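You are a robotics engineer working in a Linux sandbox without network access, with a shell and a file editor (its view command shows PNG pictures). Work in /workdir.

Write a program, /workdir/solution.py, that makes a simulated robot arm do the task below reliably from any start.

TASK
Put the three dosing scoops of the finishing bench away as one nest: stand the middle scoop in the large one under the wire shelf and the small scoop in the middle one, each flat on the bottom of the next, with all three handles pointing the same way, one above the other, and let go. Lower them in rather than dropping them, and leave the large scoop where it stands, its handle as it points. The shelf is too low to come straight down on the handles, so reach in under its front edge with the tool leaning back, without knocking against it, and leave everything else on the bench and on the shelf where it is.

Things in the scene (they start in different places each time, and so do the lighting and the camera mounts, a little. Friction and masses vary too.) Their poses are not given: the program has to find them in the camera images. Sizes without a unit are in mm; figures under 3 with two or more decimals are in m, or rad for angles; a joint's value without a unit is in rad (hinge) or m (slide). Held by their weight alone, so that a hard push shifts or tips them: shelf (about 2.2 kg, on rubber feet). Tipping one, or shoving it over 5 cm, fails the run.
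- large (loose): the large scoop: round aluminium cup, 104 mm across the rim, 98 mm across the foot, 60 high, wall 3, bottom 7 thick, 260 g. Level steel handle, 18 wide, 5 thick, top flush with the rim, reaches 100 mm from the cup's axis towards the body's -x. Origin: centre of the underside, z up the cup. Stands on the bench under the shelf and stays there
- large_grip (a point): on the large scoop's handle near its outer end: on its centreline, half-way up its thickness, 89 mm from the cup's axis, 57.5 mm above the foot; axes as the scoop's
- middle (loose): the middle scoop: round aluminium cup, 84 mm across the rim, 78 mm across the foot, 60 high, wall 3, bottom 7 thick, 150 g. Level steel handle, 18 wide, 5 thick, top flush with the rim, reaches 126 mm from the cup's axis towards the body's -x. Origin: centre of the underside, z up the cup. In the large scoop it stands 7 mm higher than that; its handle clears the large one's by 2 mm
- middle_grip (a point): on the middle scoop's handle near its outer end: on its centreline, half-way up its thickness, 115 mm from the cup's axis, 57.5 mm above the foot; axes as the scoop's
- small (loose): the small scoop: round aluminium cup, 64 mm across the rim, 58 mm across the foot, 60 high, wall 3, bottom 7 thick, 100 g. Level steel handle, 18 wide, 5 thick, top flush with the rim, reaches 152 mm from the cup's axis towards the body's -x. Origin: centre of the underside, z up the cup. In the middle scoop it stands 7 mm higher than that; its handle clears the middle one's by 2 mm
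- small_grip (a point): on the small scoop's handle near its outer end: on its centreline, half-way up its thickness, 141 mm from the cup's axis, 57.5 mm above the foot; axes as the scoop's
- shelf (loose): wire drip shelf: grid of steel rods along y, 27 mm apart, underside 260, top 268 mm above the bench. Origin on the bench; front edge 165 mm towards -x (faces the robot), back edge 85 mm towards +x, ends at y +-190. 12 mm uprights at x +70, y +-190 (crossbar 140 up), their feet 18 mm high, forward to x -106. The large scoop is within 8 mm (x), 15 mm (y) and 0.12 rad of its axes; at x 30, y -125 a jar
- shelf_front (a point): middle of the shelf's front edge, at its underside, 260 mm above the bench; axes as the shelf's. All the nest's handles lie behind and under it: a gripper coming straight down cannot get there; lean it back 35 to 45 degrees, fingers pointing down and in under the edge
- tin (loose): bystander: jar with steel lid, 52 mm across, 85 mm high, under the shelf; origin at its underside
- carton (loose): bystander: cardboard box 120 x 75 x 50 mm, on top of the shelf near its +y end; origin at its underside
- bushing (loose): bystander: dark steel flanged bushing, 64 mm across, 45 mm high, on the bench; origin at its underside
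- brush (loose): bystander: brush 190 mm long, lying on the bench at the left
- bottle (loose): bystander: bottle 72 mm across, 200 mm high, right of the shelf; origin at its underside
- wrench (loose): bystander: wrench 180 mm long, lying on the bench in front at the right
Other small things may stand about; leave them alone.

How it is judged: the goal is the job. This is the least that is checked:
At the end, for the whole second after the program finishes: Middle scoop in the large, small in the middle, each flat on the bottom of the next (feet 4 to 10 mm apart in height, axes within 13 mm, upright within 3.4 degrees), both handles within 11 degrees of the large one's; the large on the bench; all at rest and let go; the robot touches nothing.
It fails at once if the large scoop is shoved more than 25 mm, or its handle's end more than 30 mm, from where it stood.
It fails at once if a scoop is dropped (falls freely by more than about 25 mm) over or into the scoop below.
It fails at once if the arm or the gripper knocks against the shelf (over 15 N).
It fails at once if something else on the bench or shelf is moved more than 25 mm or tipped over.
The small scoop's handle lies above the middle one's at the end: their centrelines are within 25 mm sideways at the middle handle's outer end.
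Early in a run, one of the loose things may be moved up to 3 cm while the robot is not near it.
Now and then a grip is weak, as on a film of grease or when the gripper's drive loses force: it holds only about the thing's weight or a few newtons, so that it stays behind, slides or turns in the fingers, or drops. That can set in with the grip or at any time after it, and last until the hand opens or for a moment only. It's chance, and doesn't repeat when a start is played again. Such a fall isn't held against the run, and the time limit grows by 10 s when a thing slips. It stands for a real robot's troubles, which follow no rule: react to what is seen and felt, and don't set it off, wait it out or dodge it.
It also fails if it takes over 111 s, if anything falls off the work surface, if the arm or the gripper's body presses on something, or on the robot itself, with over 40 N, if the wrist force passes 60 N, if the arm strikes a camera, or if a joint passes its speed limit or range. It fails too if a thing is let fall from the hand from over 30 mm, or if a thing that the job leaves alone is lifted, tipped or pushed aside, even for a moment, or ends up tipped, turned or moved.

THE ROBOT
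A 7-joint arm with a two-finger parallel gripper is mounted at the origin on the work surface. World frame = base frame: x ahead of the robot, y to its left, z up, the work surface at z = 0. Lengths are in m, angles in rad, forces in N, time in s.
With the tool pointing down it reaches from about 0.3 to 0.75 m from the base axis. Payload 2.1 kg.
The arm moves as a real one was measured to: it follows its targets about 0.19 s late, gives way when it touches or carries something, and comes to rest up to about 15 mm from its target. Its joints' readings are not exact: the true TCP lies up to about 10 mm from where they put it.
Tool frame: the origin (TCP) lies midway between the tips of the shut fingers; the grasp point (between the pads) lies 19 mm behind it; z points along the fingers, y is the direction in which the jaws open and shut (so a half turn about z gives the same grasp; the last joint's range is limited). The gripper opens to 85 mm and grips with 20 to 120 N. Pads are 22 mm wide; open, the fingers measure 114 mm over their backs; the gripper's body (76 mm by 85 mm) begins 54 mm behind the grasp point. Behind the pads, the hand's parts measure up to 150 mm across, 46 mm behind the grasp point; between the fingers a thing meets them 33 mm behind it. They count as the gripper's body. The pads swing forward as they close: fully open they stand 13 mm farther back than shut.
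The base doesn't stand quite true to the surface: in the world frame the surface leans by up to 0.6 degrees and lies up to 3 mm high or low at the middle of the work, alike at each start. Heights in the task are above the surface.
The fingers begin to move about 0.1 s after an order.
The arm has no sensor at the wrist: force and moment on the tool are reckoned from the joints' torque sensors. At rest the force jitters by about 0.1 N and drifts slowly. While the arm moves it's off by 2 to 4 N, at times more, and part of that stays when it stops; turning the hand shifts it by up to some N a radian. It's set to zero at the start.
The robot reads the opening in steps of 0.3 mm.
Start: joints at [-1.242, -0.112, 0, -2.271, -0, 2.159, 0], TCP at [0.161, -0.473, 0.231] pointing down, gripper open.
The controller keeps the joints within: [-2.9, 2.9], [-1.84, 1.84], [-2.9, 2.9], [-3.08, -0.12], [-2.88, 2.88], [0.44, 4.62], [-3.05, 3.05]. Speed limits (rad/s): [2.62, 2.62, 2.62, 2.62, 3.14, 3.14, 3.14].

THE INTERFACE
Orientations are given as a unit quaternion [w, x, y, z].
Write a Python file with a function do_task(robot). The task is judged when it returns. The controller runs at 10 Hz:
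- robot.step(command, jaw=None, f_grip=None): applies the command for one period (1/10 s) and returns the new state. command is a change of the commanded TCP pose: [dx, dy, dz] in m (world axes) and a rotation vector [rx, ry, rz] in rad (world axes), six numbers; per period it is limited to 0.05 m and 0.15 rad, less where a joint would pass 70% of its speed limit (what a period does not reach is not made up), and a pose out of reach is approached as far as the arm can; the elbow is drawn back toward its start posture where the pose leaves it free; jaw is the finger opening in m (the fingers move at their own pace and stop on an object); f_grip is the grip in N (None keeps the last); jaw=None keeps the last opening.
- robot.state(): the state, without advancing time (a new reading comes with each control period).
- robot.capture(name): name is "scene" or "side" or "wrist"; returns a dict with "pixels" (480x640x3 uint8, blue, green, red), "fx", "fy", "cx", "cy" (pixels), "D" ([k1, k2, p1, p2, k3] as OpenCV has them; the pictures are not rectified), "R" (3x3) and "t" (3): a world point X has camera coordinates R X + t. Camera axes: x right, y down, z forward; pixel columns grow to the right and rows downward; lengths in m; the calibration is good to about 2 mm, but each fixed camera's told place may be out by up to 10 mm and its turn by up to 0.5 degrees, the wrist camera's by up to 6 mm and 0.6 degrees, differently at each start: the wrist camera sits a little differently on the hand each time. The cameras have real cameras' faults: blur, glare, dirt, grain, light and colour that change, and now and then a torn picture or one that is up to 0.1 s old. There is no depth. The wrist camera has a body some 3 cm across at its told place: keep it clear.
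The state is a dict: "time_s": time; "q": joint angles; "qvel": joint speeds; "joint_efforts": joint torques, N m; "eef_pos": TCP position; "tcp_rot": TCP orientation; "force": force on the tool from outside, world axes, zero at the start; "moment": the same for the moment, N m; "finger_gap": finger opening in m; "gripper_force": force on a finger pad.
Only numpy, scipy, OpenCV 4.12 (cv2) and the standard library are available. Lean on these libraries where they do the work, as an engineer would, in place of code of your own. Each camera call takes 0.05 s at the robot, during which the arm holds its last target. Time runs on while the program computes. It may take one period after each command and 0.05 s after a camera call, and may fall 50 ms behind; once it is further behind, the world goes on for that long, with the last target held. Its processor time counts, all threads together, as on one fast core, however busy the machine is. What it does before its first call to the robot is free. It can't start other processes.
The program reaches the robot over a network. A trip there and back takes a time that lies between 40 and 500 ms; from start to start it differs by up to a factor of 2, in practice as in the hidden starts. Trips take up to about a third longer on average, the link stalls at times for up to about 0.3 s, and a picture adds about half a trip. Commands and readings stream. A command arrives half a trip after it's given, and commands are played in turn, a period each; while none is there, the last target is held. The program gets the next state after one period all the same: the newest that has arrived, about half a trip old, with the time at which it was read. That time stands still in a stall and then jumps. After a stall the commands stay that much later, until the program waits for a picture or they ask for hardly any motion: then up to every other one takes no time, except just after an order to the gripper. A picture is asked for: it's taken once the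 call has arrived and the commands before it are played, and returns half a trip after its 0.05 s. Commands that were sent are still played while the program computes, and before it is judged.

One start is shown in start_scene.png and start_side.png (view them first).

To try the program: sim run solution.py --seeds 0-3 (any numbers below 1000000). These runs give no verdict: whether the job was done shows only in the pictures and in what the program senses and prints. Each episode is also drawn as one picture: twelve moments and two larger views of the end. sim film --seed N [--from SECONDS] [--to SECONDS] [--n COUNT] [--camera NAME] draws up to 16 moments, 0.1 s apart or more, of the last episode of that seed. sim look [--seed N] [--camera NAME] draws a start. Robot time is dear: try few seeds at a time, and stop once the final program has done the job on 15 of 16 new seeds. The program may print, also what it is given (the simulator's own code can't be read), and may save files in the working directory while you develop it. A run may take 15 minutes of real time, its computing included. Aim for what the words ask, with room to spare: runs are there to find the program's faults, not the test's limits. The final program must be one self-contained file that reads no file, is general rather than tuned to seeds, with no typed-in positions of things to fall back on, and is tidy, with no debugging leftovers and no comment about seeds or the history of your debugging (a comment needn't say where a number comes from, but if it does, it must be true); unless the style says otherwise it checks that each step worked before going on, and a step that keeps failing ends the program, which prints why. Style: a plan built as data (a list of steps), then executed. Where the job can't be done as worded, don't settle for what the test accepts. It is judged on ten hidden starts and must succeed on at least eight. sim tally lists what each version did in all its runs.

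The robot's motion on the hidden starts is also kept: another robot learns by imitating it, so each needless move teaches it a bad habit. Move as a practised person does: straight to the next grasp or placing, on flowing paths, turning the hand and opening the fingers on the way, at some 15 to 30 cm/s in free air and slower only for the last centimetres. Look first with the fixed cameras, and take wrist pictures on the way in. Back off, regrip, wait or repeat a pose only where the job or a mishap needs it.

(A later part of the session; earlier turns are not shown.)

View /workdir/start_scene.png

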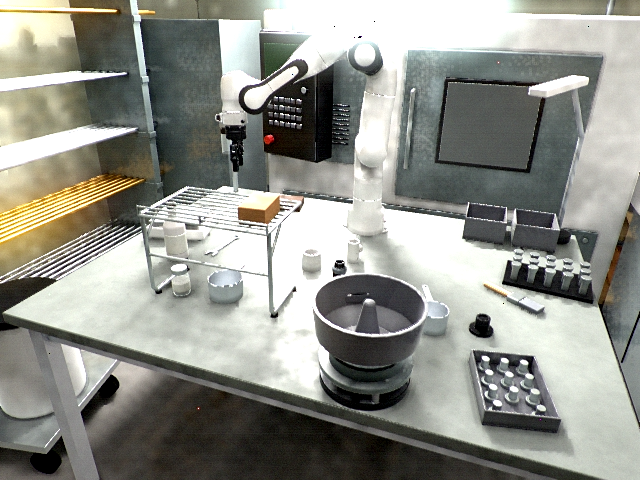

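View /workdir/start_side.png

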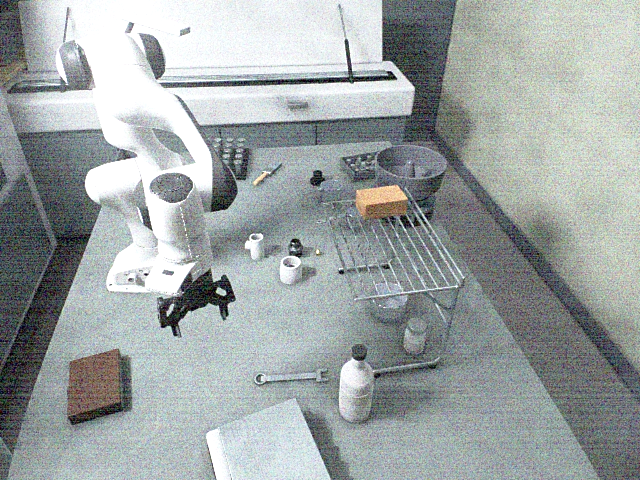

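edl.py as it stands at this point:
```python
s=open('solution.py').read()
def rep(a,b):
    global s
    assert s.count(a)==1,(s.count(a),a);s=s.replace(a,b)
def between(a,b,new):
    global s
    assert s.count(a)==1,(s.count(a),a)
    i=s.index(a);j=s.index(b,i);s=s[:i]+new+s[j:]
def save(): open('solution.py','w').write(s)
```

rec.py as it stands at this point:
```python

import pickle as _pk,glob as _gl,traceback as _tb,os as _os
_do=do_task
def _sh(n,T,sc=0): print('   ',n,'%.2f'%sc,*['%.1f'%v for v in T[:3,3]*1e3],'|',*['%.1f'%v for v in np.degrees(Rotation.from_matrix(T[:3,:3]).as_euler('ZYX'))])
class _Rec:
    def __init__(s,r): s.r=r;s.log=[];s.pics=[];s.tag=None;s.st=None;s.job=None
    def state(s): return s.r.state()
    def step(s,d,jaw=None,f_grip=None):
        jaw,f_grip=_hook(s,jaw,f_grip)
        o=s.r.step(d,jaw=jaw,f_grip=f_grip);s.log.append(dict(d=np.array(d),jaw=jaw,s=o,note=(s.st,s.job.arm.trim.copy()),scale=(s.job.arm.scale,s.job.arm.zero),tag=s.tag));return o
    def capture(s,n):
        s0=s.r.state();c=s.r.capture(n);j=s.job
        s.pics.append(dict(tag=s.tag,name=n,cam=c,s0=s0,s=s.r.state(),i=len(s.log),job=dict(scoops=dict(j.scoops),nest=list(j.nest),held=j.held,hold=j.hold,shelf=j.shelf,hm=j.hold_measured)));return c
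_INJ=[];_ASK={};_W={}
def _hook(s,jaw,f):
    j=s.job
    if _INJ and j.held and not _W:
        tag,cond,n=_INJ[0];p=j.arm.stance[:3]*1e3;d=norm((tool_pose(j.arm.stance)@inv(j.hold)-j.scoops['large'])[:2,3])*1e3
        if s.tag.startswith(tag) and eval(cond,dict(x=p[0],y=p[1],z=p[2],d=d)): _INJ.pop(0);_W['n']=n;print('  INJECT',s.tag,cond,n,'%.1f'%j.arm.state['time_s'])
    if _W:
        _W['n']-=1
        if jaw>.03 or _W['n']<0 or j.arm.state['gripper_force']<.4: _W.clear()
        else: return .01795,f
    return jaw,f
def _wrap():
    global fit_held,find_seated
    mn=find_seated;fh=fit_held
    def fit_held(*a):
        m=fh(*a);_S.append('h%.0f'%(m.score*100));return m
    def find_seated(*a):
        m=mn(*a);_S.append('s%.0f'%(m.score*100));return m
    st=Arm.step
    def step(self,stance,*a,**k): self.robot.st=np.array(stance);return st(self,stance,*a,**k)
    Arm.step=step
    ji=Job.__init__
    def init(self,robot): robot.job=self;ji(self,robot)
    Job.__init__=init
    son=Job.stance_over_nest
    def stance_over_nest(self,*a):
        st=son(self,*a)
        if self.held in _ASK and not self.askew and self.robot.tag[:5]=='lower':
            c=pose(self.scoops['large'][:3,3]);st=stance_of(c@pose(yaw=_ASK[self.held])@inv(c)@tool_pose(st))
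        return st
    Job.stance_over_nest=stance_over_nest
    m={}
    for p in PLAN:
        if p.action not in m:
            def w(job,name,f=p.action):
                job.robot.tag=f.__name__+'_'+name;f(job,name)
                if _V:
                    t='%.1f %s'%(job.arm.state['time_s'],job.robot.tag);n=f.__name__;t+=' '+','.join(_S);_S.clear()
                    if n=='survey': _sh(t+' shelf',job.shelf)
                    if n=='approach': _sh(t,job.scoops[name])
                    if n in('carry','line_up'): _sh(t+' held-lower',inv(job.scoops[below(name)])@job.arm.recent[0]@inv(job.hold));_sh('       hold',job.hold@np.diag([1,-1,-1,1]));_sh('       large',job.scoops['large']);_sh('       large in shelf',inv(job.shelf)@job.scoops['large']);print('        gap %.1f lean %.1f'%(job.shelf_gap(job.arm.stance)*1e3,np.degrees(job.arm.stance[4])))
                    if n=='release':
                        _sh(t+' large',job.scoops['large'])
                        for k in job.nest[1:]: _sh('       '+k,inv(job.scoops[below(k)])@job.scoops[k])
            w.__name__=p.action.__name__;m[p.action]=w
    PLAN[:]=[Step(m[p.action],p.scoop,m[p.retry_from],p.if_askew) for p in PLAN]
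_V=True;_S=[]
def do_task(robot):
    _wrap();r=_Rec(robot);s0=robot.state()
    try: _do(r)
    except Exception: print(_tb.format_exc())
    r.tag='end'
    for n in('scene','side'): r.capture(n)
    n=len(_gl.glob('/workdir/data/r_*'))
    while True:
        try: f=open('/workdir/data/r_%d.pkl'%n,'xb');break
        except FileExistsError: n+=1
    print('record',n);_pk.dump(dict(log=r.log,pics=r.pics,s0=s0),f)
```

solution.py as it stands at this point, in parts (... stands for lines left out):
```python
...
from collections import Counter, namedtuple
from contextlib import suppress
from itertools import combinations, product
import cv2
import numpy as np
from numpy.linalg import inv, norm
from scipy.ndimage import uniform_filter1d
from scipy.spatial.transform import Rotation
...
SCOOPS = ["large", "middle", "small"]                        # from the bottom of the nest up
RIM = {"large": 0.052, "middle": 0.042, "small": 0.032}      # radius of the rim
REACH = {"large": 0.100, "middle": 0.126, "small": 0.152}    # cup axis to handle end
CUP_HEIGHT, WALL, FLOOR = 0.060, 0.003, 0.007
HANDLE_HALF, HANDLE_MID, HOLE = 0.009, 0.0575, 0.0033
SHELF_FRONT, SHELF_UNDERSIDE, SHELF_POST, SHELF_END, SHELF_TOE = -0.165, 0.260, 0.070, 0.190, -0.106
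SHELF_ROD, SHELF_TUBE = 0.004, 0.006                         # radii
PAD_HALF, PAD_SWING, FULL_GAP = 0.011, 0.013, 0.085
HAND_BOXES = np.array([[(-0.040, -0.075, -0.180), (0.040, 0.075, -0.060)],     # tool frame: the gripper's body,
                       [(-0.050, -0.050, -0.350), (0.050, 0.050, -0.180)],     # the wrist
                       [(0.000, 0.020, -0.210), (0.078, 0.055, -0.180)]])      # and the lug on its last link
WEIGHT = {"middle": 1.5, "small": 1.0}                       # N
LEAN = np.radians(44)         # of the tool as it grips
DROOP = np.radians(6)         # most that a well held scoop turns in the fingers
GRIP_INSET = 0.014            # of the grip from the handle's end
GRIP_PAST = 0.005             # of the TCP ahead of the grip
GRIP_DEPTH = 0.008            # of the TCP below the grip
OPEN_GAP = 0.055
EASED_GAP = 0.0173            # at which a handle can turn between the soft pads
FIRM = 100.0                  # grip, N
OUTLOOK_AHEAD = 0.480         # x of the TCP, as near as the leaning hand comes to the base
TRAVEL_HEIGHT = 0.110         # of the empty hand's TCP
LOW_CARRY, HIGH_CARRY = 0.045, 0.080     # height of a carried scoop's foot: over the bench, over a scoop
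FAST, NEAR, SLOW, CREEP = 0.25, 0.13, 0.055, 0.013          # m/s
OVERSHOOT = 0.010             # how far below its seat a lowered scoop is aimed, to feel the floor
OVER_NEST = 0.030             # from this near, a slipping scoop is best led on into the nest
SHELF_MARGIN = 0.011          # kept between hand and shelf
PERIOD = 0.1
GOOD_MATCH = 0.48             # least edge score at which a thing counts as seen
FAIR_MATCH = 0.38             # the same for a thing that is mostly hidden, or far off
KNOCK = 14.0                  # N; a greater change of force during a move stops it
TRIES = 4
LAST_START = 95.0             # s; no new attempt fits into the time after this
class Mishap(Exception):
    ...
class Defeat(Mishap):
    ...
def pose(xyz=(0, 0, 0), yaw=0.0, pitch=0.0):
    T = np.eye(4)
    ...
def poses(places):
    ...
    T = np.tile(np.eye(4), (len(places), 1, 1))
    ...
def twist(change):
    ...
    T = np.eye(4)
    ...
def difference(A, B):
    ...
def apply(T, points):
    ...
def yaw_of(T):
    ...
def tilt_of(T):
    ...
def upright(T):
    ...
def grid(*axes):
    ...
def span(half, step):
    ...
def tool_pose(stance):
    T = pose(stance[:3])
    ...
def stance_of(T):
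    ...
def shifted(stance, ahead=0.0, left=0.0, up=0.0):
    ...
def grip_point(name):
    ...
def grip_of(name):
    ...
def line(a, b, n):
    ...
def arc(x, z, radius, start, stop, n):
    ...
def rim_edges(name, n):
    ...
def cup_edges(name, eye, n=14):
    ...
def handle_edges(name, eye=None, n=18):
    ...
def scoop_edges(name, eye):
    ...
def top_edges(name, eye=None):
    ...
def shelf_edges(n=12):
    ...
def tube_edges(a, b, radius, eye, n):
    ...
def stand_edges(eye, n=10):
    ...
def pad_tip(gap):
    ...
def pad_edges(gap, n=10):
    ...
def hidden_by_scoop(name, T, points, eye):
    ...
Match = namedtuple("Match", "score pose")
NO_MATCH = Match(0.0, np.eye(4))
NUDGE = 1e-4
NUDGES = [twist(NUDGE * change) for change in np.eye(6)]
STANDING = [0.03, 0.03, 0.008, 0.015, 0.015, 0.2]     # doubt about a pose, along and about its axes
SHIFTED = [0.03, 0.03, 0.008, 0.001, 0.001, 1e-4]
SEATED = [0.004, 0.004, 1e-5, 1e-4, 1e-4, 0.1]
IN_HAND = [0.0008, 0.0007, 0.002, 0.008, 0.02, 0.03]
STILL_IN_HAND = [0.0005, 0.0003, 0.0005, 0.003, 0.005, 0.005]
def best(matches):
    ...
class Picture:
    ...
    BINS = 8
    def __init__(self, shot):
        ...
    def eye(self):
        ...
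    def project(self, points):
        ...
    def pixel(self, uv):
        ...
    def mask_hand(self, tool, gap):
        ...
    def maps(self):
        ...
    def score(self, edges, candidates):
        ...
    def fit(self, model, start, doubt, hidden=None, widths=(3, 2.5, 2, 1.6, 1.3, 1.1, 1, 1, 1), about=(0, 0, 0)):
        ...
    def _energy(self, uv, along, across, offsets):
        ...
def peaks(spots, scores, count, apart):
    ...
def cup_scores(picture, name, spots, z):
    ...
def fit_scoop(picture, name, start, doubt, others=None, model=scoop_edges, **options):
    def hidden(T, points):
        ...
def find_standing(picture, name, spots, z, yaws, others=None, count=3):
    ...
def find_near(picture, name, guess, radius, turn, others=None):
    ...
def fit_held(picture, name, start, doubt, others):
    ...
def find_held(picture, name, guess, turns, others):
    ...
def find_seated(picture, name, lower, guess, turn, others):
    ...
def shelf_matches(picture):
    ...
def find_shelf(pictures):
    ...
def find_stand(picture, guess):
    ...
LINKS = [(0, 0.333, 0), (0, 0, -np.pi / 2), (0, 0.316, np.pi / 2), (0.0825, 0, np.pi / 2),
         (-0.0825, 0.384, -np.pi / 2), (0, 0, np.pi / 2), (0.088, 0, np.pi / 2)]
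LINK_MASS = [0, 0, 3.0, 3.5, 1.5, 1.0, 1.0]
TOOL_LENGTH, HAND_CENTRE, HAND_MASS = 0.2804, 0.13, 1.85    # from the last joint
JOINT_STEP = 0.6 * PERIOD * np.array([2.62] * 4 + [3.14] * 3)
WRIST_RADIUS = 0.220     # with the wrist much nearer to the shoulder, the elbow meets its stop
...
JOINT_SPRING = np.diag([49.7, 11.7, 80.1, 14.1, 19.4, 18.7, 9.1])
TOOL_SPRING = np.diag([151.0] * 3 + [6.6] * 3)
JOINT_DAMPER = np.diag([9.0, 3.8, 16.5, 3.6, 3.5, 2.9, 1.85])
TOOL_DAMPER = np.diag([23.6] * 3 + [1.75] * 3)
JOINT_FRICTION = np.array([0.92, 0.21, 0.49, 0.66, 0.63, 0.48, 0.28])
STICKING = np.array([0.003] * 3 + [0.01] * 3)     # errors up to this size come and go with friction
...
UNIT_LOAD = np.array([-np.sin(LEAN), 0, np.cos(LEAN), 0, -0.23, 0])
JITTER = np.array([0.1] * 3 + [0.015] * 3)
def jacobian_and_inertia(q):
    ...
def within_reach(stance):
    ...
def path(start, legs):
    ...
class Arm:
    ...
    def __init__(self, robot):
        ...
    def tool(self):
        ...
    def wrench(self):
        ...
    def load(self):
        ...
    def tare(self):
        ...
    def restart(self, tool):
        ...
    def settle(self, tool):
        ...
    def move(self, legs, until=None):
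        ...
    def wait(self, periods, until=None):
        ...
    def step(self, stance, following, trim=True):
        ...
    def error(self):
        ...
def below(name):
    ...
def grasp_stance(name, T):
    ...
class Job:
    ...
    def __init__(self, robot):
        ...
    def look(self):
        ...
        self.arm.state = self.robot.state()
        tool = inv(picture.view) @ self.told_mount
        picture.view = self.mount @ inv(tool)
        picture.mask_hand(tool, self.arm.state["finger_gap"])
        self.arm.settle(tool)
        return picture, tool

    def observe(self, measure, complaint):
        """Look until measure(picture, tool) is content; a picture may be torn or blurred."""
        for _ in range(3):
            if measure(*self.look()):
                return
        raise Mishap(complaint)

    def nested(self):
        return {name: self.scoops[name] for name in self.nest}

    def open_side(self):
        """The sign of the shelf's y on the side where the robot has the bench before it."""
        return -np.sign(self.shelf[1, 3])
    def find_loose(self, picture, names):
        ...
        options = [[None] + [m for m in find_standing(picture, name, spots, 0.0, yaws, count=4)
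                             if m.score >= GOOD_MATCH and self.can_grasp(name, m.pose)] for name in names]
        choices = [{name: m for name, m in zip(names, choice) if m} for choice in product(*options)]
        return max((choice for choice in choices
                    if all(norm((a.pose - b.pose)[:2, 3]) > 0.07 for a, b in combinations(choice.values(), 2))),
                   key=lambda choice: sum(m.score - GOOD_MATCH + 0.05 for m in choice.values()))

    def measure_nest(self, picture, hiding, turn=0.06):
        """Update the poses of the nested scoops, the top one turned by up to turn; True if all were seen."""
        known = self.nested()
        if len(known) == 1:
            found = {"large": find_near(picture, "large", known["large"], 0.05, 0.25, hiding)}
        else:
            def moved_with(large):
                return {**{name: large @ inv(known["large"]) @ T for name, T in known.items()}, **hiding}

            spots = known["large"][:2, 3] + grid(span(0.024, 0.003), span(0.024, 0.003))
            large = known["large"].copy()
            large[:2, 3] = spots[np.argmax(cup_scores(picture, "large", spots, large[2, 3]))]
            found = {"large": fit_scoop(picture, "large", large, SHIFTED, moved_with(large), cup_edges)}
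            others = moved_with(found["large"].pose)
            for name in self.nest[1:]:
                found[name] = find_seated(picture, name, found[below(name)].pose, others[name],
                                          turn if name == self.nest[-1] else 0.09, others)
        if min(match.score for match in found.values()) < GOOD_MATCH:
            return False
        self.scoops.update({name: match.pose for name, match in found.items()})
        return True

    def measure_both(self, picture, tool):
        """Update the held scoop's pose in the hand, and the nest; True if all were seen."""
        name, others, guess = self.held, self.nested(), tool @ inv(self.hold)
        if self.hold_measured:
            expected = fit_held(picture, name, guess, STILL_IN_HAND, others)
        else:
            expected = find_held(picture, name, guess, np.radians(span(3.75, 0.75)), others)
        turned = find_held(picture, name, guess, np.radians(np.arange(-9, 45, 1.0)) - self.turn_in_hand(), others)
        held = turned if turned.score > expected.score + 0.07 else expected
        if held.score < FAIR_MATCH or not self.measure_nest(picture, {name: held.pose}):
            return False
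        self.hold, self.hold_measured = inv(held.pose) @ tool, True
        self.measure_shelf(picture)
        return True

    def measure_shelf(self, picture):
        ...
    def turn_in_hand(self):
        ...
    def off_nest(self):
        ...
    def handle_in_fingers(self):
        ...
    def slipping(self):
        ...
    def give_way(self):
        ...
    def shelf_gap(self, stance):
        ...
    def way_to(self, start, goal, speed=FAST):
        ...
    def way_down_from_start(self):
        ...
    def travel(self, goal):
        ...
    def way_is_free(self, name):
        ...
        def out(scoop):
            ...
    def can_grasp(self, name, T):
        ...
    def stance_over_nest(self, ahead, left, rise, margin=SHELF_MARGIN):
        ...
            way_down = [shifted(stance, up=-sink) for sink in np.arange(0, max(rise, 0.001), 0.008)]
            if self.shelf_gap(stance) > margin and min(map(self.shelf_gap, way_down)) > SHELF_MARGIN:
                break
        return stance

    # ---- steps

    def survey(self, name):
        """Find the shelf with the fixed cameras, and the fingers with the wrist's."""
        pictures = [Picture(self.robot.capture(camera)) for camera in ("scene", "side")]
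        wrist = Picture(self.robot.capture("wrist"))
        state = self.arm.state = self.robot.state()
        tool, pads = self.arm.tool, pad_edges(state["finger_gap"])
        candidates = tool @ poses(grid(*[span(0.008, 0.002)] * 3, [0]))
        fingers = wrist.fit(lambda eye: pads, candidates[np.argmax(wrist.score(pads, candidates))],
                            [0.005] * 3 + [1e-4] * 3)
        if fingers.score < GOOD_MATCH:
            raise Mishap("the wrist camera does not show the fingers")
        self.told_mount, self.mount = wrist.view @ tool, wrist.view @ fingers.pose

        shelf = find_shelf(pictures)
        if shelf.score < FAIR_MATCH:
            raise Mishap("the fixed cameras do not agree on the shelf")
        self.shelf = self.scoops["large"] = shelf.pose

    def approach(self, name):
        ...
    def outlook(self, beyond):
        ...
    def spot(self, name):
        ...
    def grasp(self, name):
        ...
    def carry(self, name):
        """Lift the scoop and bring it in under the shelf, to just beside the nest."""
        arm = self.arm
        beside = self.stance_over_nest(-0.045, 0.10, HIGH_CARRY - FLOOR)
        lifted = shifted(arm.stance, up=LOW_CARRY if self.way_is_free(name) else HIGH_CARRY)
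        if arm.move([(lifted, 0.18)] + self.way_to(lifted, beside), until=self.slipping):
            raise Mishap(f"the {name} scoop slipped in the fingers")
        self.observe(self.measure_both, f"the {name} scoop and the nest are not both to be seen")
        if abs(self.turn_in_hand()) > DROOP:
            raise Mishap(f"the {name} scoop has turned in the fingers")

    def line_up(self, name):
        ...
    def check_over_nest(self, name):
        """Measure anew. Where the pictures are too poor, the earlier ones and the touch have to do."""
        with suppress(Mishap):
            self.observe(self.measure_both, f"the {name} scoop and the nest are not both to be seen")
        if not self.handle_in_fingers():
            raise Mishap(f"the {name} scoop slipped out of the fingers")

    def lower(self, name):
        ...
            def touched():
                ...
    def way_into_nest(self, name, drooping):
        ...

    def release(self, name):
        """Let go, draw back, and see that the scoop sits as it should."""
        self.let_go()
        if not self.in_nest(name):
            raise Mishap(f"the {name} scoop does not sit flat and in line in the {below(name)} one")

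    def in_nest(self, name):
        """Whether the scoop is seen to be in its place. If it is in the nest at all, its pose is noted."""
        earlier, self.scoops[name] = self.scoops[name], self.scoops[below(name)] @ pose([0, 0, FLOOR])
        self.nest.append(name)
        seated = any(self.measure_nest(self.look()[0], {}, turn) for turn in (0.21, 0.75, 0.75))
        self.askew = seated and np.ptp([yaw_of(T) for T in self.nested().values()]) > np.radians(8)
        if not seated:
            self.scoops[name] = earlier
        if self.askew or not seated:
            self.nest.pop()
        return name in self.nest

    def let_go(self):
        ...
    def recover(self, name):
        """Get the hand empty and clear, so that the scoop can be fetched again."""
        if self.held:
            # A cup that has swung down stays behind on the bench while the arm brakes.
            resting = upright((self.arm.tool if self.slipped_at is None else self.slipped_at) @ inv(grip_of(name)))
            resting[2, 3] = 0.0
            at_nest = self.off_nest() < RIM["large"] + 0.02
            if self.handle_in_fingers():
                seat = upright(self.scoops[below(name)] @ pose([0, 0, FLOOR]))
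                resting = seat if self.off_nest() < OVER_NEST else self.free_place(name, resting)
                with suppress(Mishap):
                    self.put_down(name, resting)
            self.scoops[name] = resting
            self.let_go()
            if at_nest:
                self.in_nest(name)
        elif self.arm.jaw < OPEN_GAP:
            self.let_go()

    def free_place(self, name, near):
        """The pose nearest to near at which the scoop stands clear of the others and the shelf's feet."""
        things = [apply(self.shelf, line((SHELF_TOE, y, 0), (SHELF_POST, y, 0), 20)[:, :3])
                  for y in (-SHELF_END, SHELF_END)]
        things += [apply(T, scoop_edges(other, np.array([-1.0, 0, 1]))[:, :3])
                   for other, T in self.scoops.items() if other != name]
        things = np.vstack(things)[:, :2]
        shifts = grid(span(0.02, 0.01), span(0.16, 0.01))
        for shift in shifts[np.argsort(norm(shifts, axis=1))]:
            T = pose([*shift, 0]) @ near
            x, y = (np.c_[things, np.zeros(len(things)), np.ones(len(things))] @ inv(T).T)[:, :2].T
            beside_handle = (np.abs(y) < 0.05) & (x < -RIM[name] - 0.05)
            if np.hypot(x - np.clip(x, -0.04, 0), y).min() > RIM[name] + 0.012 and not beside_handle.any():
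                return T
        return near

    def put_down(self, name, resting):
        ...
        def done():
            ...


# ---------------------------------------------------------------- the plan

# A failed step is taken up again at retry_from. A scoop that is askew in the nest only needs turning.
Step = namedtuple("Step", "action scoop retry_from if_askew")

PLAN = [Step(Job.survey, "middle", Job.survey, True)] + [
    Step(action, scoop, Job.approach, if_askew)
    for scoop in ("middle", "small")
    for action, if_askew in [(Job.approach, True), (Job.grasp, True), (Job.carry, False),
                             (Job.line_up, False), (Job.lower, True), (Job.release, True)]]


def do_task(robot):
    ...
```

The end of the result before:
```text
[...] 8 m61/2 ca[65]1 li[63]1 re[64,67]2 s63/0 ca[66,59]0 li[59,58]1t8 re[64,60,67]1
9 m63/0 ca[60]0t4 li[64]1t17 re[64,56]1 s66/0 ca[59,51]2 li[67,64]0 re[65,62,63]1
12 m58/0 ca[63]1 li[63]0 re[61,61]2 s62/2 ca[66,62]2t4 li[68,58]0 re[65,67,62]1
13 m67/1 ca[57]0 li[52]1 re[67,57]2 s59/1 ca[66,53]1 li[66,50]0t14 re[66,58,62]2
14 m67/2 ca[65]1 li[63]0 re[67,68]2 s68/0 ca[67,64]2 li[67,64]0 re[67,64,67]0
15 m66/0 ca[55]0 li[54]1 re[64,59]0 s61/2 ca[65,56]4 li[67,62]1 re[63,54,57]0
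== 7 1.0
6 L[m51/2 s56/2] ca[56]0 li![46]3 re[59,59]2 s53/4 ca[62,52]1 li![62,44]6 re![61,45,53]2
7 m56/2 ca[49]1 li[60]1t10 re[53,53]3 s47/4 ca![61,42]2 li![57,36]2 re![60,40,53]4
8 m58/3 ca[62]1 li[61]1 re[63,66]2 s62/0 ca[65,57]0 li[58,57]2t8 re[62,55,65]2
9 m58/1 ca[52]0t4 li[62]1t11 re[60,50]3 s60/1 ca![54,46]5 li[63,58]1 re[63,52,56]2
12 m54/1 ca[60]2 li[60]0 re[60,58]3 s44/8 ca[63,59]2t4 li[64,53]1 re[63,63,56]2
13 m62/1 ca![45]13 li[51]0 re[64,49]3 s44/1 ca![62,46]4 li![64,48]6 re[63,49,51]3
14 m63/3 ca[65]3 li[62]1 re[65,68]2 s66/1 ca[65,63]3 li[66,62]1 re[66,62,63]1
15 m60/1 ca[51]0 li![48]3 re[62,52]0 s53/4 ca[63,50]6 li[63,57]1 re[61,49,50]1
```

```bash
cd /workdir && python3 - <<'E'
from edl import *
between("    def observe(self","    def nested(",'''    def observe(self):
        """Measure the held scoop and the nest; look again if a picture is torn or blurred."""
        return any(self.measure_both(*self.look()) for _ in range(3))

''')
rep('''        self.observe(self.measure_both, f"the {name} scoop and the nest are not both to be seen")
        if abs(''','''        if not self.observe():
            raise Mishap(f"the {name} scoop and the nest are not both to be seen")
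        if abs(''')
rep('''        with suppress(Mishap):
            self.observe(self.measure_both, f"the {name} scoop and the nest are not both to be seen")
''','''        if not self.observe():
            print(f"The {name} scoop is not to be seen over the nest; going by the last picture.")
''')
rep('"""Measure anew. Where the pictures are too poor, the earlier ones and the touch have to do."""\n        ','')
between("        if self.hold_measured:\n","        if held.score < FAIR",'''        if self.hold_measured and self.slipped_at is None and self.arm.load > 0.8 * WEIGHT[name]:
            held = fit_held(picture, name, guess, STILL_IN_HAND, others)
        else:
            expected = find_held(picture, name, guess, np.radians(span(3.75, 0.75)), others)
            turned = find_held(picture, name, guess, np.radians(np.arange(-9, 45)) - self.turn_in_hand(), others)
            held = turned if turned.score > expected.score + 0.07 else expected
''')
rep("def measure_nest(self, picture, hiding, turn=0.06):","def measure_nest(self, picture, hiding, turn=0.06, least=FAIR_MATCH):")
rep("for match in found.values()) < GOOD_MATCH:","for match in found.values()) < least:")
rep("def in_nest(self, name):","def in_nest(self, name, least=GOOD_MATCH):")
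rep("{}, turn) for turn in (0.21, 0.75, 0.75))","{}, turn, score)\n                     for turn, score in ((0.21, GOOD_MATCH), (0.75, GOOD_MATCH), (0.21, least)))")
rep("        if not self.in_nest(name):\n","        if not self.in_nest(name, FAIR_MATCH):\n")
between("        if self.held:\n            # A cup","    def free_place",'''        at_nest = self.askew
        if self.held:
            # A cup that has swung down stays behind on the bench while the arm brakes.
            resting = upright((self.arm.tool if self.slipped_at is None else self.slipped_at) @ inv(grip_of(name)))
            resting[2, 3] = 0.0
            at_nest = self.off_nest() < RIM["large"] + 0.02
            if self.handle_in_fingers():
                seat = upright(self.scoops[below(name)] @ pose([0, 0, FLOOR]))
                resting = seat if self.off_nest() < OVER_NEST else self.free_place(name, resting)
                with suppress(Mishap):
                    self.put_down(name, resting)
            self.scoops[name] = resting
        if self.arm.jaw < OPEN_GAP:
            self.let_go()
            if at_nest:
                self.in_nest(name)

''')
rep("0.25, 0.13, 0.055","0.25, 0.15, 0.055")
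rep('Step(Job.survey, "middle", Job.survey, True)','Step(Job.survey, None, Job.survey, True)')
rep("def survey(self, name):","def survey(self, _):")
save()
s=open('rec.py').read().replace("f.__name__+'_'+name","f.__name__+'_'+str(name)");open('rec.py','w').write(s)
E
sed -n 1,56p solution.py; sed -n '/^# -* the job/,$p' solution.py; awk 'length>120' solution.py
python3 - <<'E'
import ast,re
s=open('/workdir/solution.py').read();t=ast.parse(s)
names={n.name for n in ast.walk(t) if isinstance(n,(ast.FunctionDef,ast.ClassDef))}|{n.id for n in ast.walk(t) if isinstance(n,ast.Name) and isinstance(n.ctx,ast.Store)}|{a.asname or a.name for n in ast.walk(t) if isinstance(n,(ast.Import,ast.ImportFrom)) for a in n.names}
print('unused',[n for n in names if len(re.findall(r'\b'+n+r'\b',s))<2])
E
```

```text
"""Nest the three dosing scoops under the wire shelf.

The fixed cameras find the shelf, which sets the way in. The scoops are measured with the wrist
camera, by fitting edge models: before a scoop is lowered, it and the one below are seen in the
same picture, so that the errors of arm and camera cancel.
Poses are 4x4 matrices; lengths are in m and angles in rad.
"""
from collections import Counter, namedtuple
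from contextlib import suppress
from itertools import combinations, product

import cv2
import numpy as np
from numpy.linalg import inv, norm
from scipy.ndimage import uniform_filter1d
from scipy.spatial.transform import Rotation

cv2.setNumThreads(1)

# ---------------------------------------------------------------- sizes and settings

SCOOPS = ["large", "middle", "small"]                        # from the bottom of the nest up
RIM = {"large": 0.052, "middle": 0.042, "small": 0.032}      # radius of the rim
REACH = {"large": 0.100, "middle": 0.126, "small": 0.152}    # cup axis to handle end
CUP_HEIGHT, WALL, FLOOR = 0.060, 0.003, 0.007
HANDLE_HALF, HANDLE_MID, HOLE = 0.009, 0.0575, 0.0033
SHELF_FRONT, SHELF_UNDERSIDE, SHELF_POST, SHELF_END, SHELF_TOE = -0.165, 0.260, 0.070, 0.190, -0.106
SHELF_ROD, SHELF_TUBE = 0.004, 0.006                         # radii
PAD_HALF, PAD_SWING, FULL_GAP = 0.011, 0.013, 0.085
HAND_BOXES = np.array([[(-0.040, -0.075, -0.180), (0.040, 0.075, -0.060)],     # tool frame: the gripper's body,
                       [(-0.050, -0.050, -0.350), (0.050, 0.050, -0.180)],     # the wrist
                       [(0.000, 0.020, -0.210), (0.078, 0.055, -0.180)]])      # and the lug on its last link
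WEIGHT = {"middle": 1.5, "small": 1.0}                       # N

LEAN = np.radians(44)         # of the tool as it grips
DROOP = np.radians(6)         # most that a well held scoop turns in the fingers
GRIP_INSET = 0.014            # of the grip from the handle's end
GRIP_PAST = 0.005             # of the TCP ahead of the grip
GRIP_DEPTH = 0.008            # of the TCP below the grip
OPEN_GAP = 0.055
EASED_GAP = 0.0173            # at which a handle can turn between the soft pads
FIRM = 100.0                  # grip, N
OUTLOOK_AHEAD = 0.480         # x of the TCP, as near as the leaning hand comes to the base
TRAVEL_HEIGHT = 0.110         # of the empty hand's TCP
LOW_CARRY, HIGH_CARRY = 0.045, 0.080     # height of a carried scoop's foot: over the bench, over a scoop
FAST, NEAR, SLOW, CREEP = 0.25, 0.15, 0.055, 0.013          # m/s
OVERSHOOT = 0.010             # how far below its seat a lowered scoop is aimed, to feel the floor
OVER_NEST = 0.030             # from this near, a slipping scoop is best led on into the nest
SHELF_MARGIN = 0.011          # kept between hand and shelf
PERIOD = 0.1
GOOD_MATCH = 0.48             # least edge score at which a thing counts as seen
FAIR_MATCH = 0.38             # the same for a thing that is mostly hidden, or far off
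KNOCK = 14.0                  # N; a greater change of force during a move stops it
TRIES = 4
LAST_START = 95.0             # s; no new attempt fits into the time after this

# ---------------------------------------------------------------- the job

def below(name):
    return SCOOPS[SCOOPS.index(name) - 1]


def grasp_stance(name, T):
    return stance_of((T if tilt_of(T) > 0.07 else upright(T)) @ grip_of(name))


class Job:
    """What is known of the bench, and the steps of the plan. A step raises Mishap if it fails."""

    def __init__(self, robot):
        self.robot, self.arm = robot, Arm(robot)
        self.shelf = None
        self.scoops = {}                 # last known poses
        self.nest = ["large"]            # the scoops that are in place
        self.askew = False               # whether the next one stands in the nest, but out of line
        self.held = None                 # name of the scoop in the hand
        self.hold = None                 # the tool's pose in that scoop's frame
        self.hold_measured = False
        self.told_mount = self.mount = None
        self.loads = []                  # felt since the scoop left the bench
        self.slipped_at = None           # the tool's pose when a slip was felt

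    # ---- seeing and feeling

    def look(self):
        """A wrist picture, and the tool's pose when it was taken."""
        picture = Picture(self.robot.capture("wrist"))
        self.arm.state = self.robot.state()
        tool = inv(picture.view) @ self.told_mount
        picture.view = self.mount @ inv(tool)
        picture.mask_hand(tool, self.arm.state["finger_gap"])
        self.arm.settle(tool)
        return picture, tool

    def observe(self):
        """Measure the held scoop and the nest; look again if a picture is torn or blurred."""
        return any(self.measure_both(*self.look()) for _ in range(3))

    def nested(self):
        return {name: self.scoops[name] for name in self.nest}

    def open_side(self):
        """The sign of the shelf's y on the side where the robot has the bench before it."""
        return -np.sign(self.shelf[1, 3])

    def find_loose(self, picture, names):
        """Matches, by name, for the named scoops anywhere on the open bench, no two on one spot."""
        spots = grid(np.arange(0.45, 0.8, 0.005), span(0.6, 0.005), [0])
        spots = spots[(self.open_side() * apply(inv(self.shelf), spots)[:, 1] > -0.02)
                      & (norm(spots, axis=1) > 0.52) & (norm(spots - picture.eye, axis=1) < 0.52), :2]
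        for T in (T for name, T in self.scoops.items() if name not in names):
            spots = spots[norm(spots - T[:2, 3], axis=1) > 0.065]
        yaws = np.arctan2(picture.view[2, 1], picture.view[2, 0]) + span(1.0, 0.02)
        options = [[None] + [m for m in find_standing(picture, name, spots, 0.0, yaws, count=4)
                             if m.score >= GOOD_MATCH and self.can_grasp(name, m.pose)] for name in names]
        choices = [{name: m for name, m in zip(names, choice) if m} for choice in product(*options)]
        return max((choice for choice in choices
                    if all(norm((a.pose - b.pose)[:2, 3]) > 0.07 for a, b in combinations(choice.values(), 2))),
                   key=lambda choice: sum(m.score - GOOD_MATCH + 0.05 for m in choice.values()))

    def measure_nest(self, picture, hiding, turn=0.06, least=FAIR_MATCH):
        """Update the poses of the nested scoops, the top one turned by up to turn; True if all were seen."""
        known = self.nested()
        if len(known) == 1:
            found = {"large": find_near(picture, "large", known["large"], 0.05, 0.25, hiding)}
        else:
            def moved_with(large):
                return {**{name: large @ inv(known["large"]) @ T for name, T in known.items()}, **hiding}

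            spots = known["large"][:2, 3] + grid(span(0.024, 0.003), span(0.024, 0.003))
            large = known["large"].copy()
            large[:2, 3] = spots[np.argmax(cup_scores(picture, "large", spots, large[2, 3]))]
            found = {"large": fit_scoop(picture, "large", large, SHIFTED, moved_with(large), cup_edges)}
            others = moved_with(found["large"].pose)
            for name in self.nest[1:]:
                found[name] = find_seated(picture, name, found[below(name)].pose, others[name],
                                          turn if name == self.nest[-1] else 0.09, others)
        if min(match.score for match in found.values()) < least:
            return False
        self.scoops.update({name: match.pose for name, match in found.items()})
        return True

    def measure_both(self, picture, tool):
        """Update the held scoop's pose in the hand, and the nest; True if all were seen."""
        name, others, guess = self.held, self.nested(), tool @ inv(self.hold)
        if self.hold_measured and self.slipped_at is None and self.arm.load > 0.8 * WEIGHT[name]:
            held = fit_held(picture, name, guess, STILL_IN_HAND, others)
        else:
            expected = find_held(picture, name, guess, np.radians(span(3.75, 0.75)), others)
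            turned = find_held(picture, name, guess, np.radians(np.arange(-9, 45)) - self.turn_in_hand(), others)
            held = turned if turned.score > expected.score + 0.07 else expected
        if held.score < FAIR_MATCH or not self.measure_nest(picture, {name: held.pose}):
            return False
        self.hold, self.hold_measured = inv(held.pose) @ tool, True
        self.measure_shelf(picture)
        return True

    def measure_shelf(self, picture):
        """Update the shelf's pose. If it isn't seen, take it to stand as near as it may."""
        large = self.scoops["large"]
        guess = large @ pose(yaw=yaw_of(self.shelf) - yaw_of(large))
        stand = find_stand(picture, guess)
        self.shelf = stand.pose if stand.score >= GOOD_MATCH else guess @ pose([-0.008, 0, 0])

    def turn_in_hand(self):
        """How far the held scoop has turned nose down in the fingers."""
        return stance_of(self.hold)[4] - LEAN

    def off_nest(self):
        """How far from the nest's axis the hand would hold the scoop."""
        return norm((self.arm.tool @ inv(grip_of(self.held)) - self.scoops["large"])[:2, 3])

    def handle_in_fingers(self):
        return 0.008 < self.arm.state["finger_gap"] < 0.022

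    def slipping(self):
        """Whether the grip has lost the handle, its force or, for some time now, the scoop's weight."""
        state = self.arm.state
        if state["eef_pos"][2] > CUP_HEIGHT + 0.025:
            self.loads.append(self.arm.load)
        light = len(self.loads) >= 5 and np.mean(self.loads[-5:]) < 0.4 * WEIGHT[self.held]
        if light or not self.handle_in_fingers() or state["gripper_force"] < 0.5 * FIRM:
            self.slipped_at = self.arm.tool
        return self.slipped_at is not None

    def give_way(self):
        """Ease the grip once the scoop rests on something, so that this can set it straight."""
        if self.arm.load < 0.2 * WEIGHT[self.held] and self.arm.state["gripper_force"] > 0.5 * FIRM:
            self.arm.jaw = EASED_GAP

    # ---- ways

    def shelf_gap(self, stance):
        """Distance between the hand and the shelf's rods, as if these had no ends."""
        T = inv(self.shelf) @ tool_pose(stance)
        rods = grid(SHELF_FRONT + 0.027 * np.arange(6), T[1, 3] + span(0.15, 0.01), [SHELF_UNDERSIDE + SHELF_ROD])
        rods = apply(inv(T), rods)[:, None]
        return norm(rods - np.clip(rods, HAND_BOXES[:, 0], HAND_BOXES[:, 1]), axis=2).min() - SHELF_ROD

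    def way_to(self, start, goal, speed=FAST):
        """Legs from start to goal that keep hand and scoop well clear where they pass the shelf's ends."""
        legs = []
        (_, y0, _), (_, y1, _) = apply(inv(self.shelf), [start[:3], goal[:3]])
        for share in sorted((end - y0) / (y1 - y0 + 1e-9) for end in (-SHELF_END - 0.02, SHELF_END + 0.02)):
            if 0 < share < 1:
                door = start + share * (goal - start)
                door[2] = start[2]
                nose = REACH[self.held] - GRIP_INSET - GRIP_PAST + RIM[self.held] if self.held else 0.0
                while self.shelf_gap(door) < 0.035 or apply(inv(self.shelf), door[:3])[0] + nose > SHELF_POST - 0.05:
                    door = shifted(door, -0.005)
                legs.append((door, speed))
        return legs + [(goal, speed)]

    def way_down_from_start(self):
        """Lean the tool first and sink then, so that shoulder and wrist never stretch out together."""
        start = self.arm.stance
        x, y, _ = apply(self.shelf, [SHELF_FRONT - 0.07, 0, 0])
        low = np.array([x, y, TRAVEL_HEIGHT + 0.015, np.arctan2(y, x), LEAN, 0])
        heading, radius = (start[3] + low[3]) / 2, norm(start[:2])
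        leaning = np.array([radius * np.cos(heading), radius * np.sin(heading), start[2], heading, LEAN, 0])
        return [(leaning, FAST), (low, FAST)]

    def travel(self, goal):
        legs = self.way_down_from_start() if self.arm.stance[4] < LEAN / 2 else []
        self.arm.move(legs + self.way_to(legs[-1][0] if legs else self.arm.stance, goal))

    def way_is_free(self, name):
        """Whether the other loose scoops are known to stand well beyond this one, seen from the shelf."""
        def out(scoop):
            return self.open_side() * apply(inv(self.shelf), self.scoops[scoop][:3, 3])[1]
        return all(other in self.scoops and out(other) > out(name) + 0.08
                   for other in SCOOPS if other != name and other not in self.nest)

    def can_grasp(self, name, T):
        """Whether the leaning hand can get at the handle of a scoop at T."""
        stance = grasp_stance(name, T)
        under_shelf = abs(apply(inv(self.shelf), stance[:3])[1]) < SHELF_END + 0.06
        return (norm(within_reach(stance) - stance) < 0.004 and abs(stance[3]) < 0.9
                and not (under_shelf and self.shelf_gap(stance) < 0.004))

    def stance_over_nest(self, ahead, left, rise, margin=SHELF_MARGIN):
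        """The stance that holds the scoop rise above its seat, nose up if the shelf calls for it."""
        lower = self.scoops[below(self.held)]
        heading = (yaw_of(lower) + yaw_of(self.scoops["large"])) / 2
        seat = pose(lower[:3, 3], heading) @ pose([ahead, left, FLOOR + rise])
        droop = max(self.turn_in_hand() - DROOP, 0)
        for tip in np.radians(np.arange(0, 9, 0.5)):
            stance = stance_of(seat @ pose([0, 0, tip * RIM[self.held]], pitch=droop - tip) @ self.hold)
            way_down = [shifted(stance, up=-sink) for sink in np.arange(0, max(rise, 0.001), 0.008)]
            if self.shelf_gap(stance) > margin and min(map(self.shelf_gap, way_down)) > SHELF_MARGIN:
                break
        return stance

    # ---- steps

    def survey(self, _):
        """Find the shelf with the fixed cameras, and the fingers with the wrist's."""
        pictures = [Picture(self.robot.capture(camera)) for camera in ("scene", "side")]
        wrist = Picture(self.robot.capture("wrist"))
        state = self.arm.state = self.robot.state()
        tool, pads = self.arm.tool, pad_edges(state["finger_gap"])
        candidates = tool @ poses(grid(*[span(0.008, 0.002)] * 3, [0]))
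        fingers = wrist.fit(lambda eye: pads, candidates[np.argmax(wrist.score(pads, candidates))],
                            [0.005] * 3 + [1e-4] * 3)
        if fingers.score < GOOD_MATCH:
            raise Mishap("the wrist camera does not show the fingers")
        self.told_mount, self.mount = wrist.view @ tool, wrist.view @ fingers.pose

        shelf = find_shelf(pictures)
        if shelf.score < FAIR_MATCH:
            raise Mishap("the fixed cameras do not agree on the shelf")
        self.shelf = self.scoops["large"] = shelf.pose

    def approach(self, name):
        """Go to just short of the scoop's handle, looking for it on the way if need be, and measure it."""
        if self.askew:
            if not self.can_grasp(name, self.scoops[name]):
                raise Defeat(f"the {name} scoop's handle is turned out of the hand's reach")
            return
        outlooks = [self.outlook(beyond) for beyond in (0.18, 0.0, 0.32)]
        for _ in range(5):
            if name in self.scoops:
                self.travel(shifted(grasp_stance(name, self.scoops[name]), -0.03, 0, 0.055))
            elif outlooks:
                self.travel(outlooks.pop(0))
            else:
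                break
            if self.spot(name) and norm((grasp_stance(name, self.scoops[name]) - self.arm.stance)[:2]) < 0.075:
                return
        raise Defeat(f"the {name} scoop is not to be seen standing where the hand can get at it")

    def outlook(self, beyond):
        """A stance that overlooks the bench, the given way past the shelf's end."""
        _, y, _ = apply(self.shelf, [SHELF_FRONT, self.open_side() * (SHELF_END + beyond), 0])
        return np.array([OUTLOOK_AHEAD, y, TRAVEL_HEIGHT, 0.7 * np.arctan2(y, OUTLOOK_AHEAD), LEAN, 0])

    def spot(self, name):
        """Look for a scoop where it was thought to be, then, with any other missing one, all around."""
        guess = self.scoops.pop(name, None)
        for _ in range(2):
            picture, _ = self.look()
            match = NO_MATCH if guess is None else find_near(picture, name, guess, 0.045, 0.5)
            if match.score >= GOOD_MATCH and self.can_grasp(name, match.pose):
                self.scoops[name] = match.pose
            missing = [other for other in SCOOPS if other not in self.scoops]
            if missing:
                self.scoops.update({other: m.pose for other, m in self.find_loose(picture, missing).items()})
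            if name in self.scoops:
                return True
        return False

    def grasp(self, name):
        arm, stance = self.arm, grasp_stance(name, self.scoops[name])
        arm.move([(shifted(stance, -0.016, 0, 0.018), NEAR), (stance, SLOW)])
        arm.tare()
        arm.jaw = 0.0
        arm.wait(14, until=lambda: arm.state["finger_gap"] < 0.022 and arm.state["gripper_force"] > 0.5 * FIRM)
        if not self.handle_in_fingers() or arm.state["gripper_force"] < 0.5 * FIRM:
            raise Mishap(f"the fingers did not close firmly on the {name} scoop's handle")
        ahead, _, up = apply(pose(yaw=-stance[3]), arm.tool[:3, 3] - stance[:3])
        self.held, self.hold, self.hold_measured = name, pose([ahead, 0, up]) @ grip_of(name), False
        arm.weight, self.loads, self.slipped_at = WEIGHT[name], [], None

    def carry(self, name):
        """Lift the scoop and bring it in under the shelf, to just beside the nest."""
        arm = self.arm
        beside = self.stance_over_nest(-0.045, 0.10, HIGH_CARRY - FLOOR)
        lifted = shifted(arm.stance, up=LOW_CARRY if self.way_is_free(name) else HIGH_CARRY)
        if arm.move([(lifted, 0.18)] + self.way_to(lifted, beside), until=self.slipping):
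            raise Mishap(f"the {name} scoop slipped in the fingers")
        if not self.observe():
            raise Mishap(f"the {name} scoop and the nest are not both to be seen")
        if abs(self.turn_in_hand()) > DROOP:
            raise Mishap(f"the {name} scoop has turned in the fingers")

    def line_up(self, name):
        """Hold the scoop over the mouth of the one below, and measure the two against each other."""
        hover = self.stance_over_nest(-0.006, 0, CUP_HEIGHT - FLOOR + 0.013, SHELF_MARGIN + 0.007)
        if self.arm.move([(hover, NEAR)], until=self.slipping) and self.off_nest() > OVER_NEST:
            raise Mishap(f"the {name} scoop slipped in the fingers")
        self.check_over_nest(name)

    def check_over_nest(self, name):
        if not self.observe():
            print(f"The {name} scoop is not to be seen over the nest; going by the last picture.")
        if not self.handle_in_fingers():
            raise Mishap(f"the {name} scoop slipped out of the fingers")

    def lower(self, name):
        """Lower the scoop until the one below takes its weight; aim anew if it meets the rim."""
        arm, rim = self.arm, CUP_HEIGHT - FLOOR
        for _ in range(3):
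            drooping, loads = self.turn_in_hand() > DROOP, []
            legs = self.way_into_nest(name, drooping)
            seat = legs[-1][0][2] + OVERSHOOT

            def touched():
                loads.append(arm.load)
                relief, height = np.median(loads) - np.mean(loads[-2:]), arm.state["eef_pos"][2] - seat
                if height > rim - 0.012 and not drooping:
                    return relief > 1.0
                if height > 0.008:
                    self.give_way()
                return height < 0.008 and relief > 0.5

            if not arm.move(legs, until=lambda: touched() or not self.handle_in_fingers()):
                arm.wait(3, until=touched)
            if arm.state["eef_pos"][2] - seat < 0.012:
                return
            self.check_over_nest(name)
        raise Mishap(f"the {name} scoop does not go into the {below(name)} one")

    def way_into_nest(self, name, drooping):
        arm = self.arm
        mouth = self.stance_over_nest(0, 0, CUP_HEIGHT - FLOOR + 0.007)
        if norm((mouth - arm.stance)[:2]) < 0.004 and arm.stance[2] < mouth[2]:
            mouth = arm.stance
        if drooping:                     # it is led in by its foot, and set straight by the floor it meets
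            self.hold, mouth[2] = grip_of(name), min(mouth[2], arm.stance[2])
        legs = [(mouth, SLOW)] + [(self.stance_over_nest(0, 0, rise), speed)
                                  for rise, speed in ((0.014, 0.07), (0.003, 0.03), (-OVERSHOOT, CREEP))]
        return legs[2:] if self.askew else legs

    def release(self, name):
        """Let go, draw back, and see that the scoop sits as it should."""
        self.let_go()
        if not self.in_nest(name, FAIR_MATCH):
            raise Mishap(f"the {name} scoop does not sit flat and in line in the {below(name)} one")

    def in_nest(self, name, least=GOOD_MATCH):
        """Whether the scoop is seen to be in its place. If it is in the nest at all, its pose is noted."""
        earlier, self.scoops[name] = self.scoops[name], self.scoops[below(name)] @ pose([0, 0, FLOOR])
        self.nest.append(name)
        seated = any(self.measure_nest(self.look()[0], {}, turn, score)
                     for turn, score in ((0.21, GOOD_MATCH), (0.75, GOOD_MATCH), (0.21, least)))
        self.askew = seated and np.ptp([yaw_of(T) for T in self.nested().values()]) > np.radians(8)
        if not seated:
            self.scoops[name] = earlier
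        if self.askew or not seated:
            self.nest.pop()
        return name in self.nest

    def let_go(self):
        arm = self.arm
        arm.restart(arm.tool)
        arm.jaw, arm.weight, self.held = OPEN_GAP, 0.0, None
        arm.wait(3)
        rise = max(TRAVEL_HEIGHT + 0.005 - arm.stance[2], 0)
        arm.move([(shifted(arm.stance, -0.055, 0, rise) * [1, 1, 1, 1, 1, 0], NEAR)])

    # ---- mishaps

    def recover(self, name):
        """Get the hand empty and clear, so that the scoop can be fetched again."""
        at_nest = self.askew
        if self.held:
            # A cup that has swung down stays behind on the bench while the arm brakes.
            resting = upright((self.arm.tool if self.slipped_at is None else self.slipped_at) @ inv(grip_of(name)))
            resting[2, 3] = 0.0
            at_nest = self.off_nest() < RIM["large"] + 0.02
            if self.handle_in_fingers():
                seat = upright(self.scoops[below(name)] @ pose([0, 0, FLOOR]))
                resting = seat if self.off_nest() < OVER_NEST else self.free_place(name, resting)
                with suppress(Mishap):
                    self.put_down(name, resting)
            self.scoops[name] = resting
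        if self.arm.jaw < OPEN_GAP:
            self.let_go()
            if at_nest:
                self.in_nest(name)

    def free_place(self, name, near):
        """The pose nearest to near at which the scoop stands clear of the others and the shelf's feet."""
        things = [apply(self.shelf, line((SHELF_TOE, y, 0), (SHELF_POST, y, 0), 20)[:, :3])
                  for y in (-SHELF_END, SHELF_END)]
        things += [apply(T, scoop_edges(other, np.array([-1.0, 0, 1]))[:, :3])
                   for other, T in self.scoops.items() if other != name]
        things = np.vstack(things)[:, :2]
        shifts = grid(span(0.02, 0.01), span(0.16, 0.01))
        for shift in shifts[np.argsort(norm(shifts, axis=1))]:
            T = pose([*shift, 0]) @ near
            x, y = (np.c_[things, np.zeros(len(things)), np.ones(len(things))] @ inv(T).T)[:, :2].T
            beside_handle = (np.abs(y) < 0.05) & (x < -RIM[name] - 0.05)
            if np.hypot(x - np.clip(x, -0.04, 0), y).min() > RIM[name] + 0.012 and not beside_handle.any():
                return T
        return near

    def put_down(self, name, resting):
        arm, stance = self.arm, stance_of(resting @ grip_of(name))

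        def done():
            self.give_way()
            return not self.handle_in_fingers() or arm.load < -3.5 and arm.state["eef_pos"][2] < stance[2] + 0.025

        above = np.r_[stance[:2], max(arm.stance[2], stance[2]), stance[3:]]
        arm.weight = 0.0
        arm.move([(above, NEAR), (shifted(stance, 0, 0, 0.012), 0.08), (stance, 0.04)], until=done)


# ---------------------------------------------------------------- the plan

# A failed step is taken up again at retry_from. A scoop that is askew in the nest only needs turning.
Step = namedtuple("Step", "action scoop retry_from if_askew")

PLAN = [Step(Job.survey, None, Job.survey, True)] + [
    Step(action, scoop, Job.approach, if_askew)
    for scoop in ("middle", "small")
    for action, if_askew in [(Job.approach, True), (Job.grasp, True), (Job.carry, False),
                             (Job.line_up, False), (Job.lower, True), (Job.release, True)]]


def do_task(robot):
    job, failures, index = Job(robot), Counter(), 0
    while index < len(PLAN):
        step = PLAN[index]
        try:
            if step.scoop not in job.nest and (step.if_askew or not job.askew):
                step.action(job, step.scoop)
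            index += 1
        except Mishap as mishap:
            print(f"{job.arm.state['time_s']:.1f} s, {step.action.__name__}: {mishap}")
            with suppress(Mishap):
                job.recover(step.scoop)
            failures[step] += 1
            hopeless = isinstance(mishap, Defeat) or failures[step] >= TRIES or job.arm.state["time_s"] > LAST_START
            if hopeless and step.scoop not in job.nest:
                print(f"Giving up: {mishap}.")
                return
            index = [(s.action, s.scoop) for s in PLAN].index((step.retry_from, step.scoop))
    print("The three scoops are nested.")
unused ['do_task']
```

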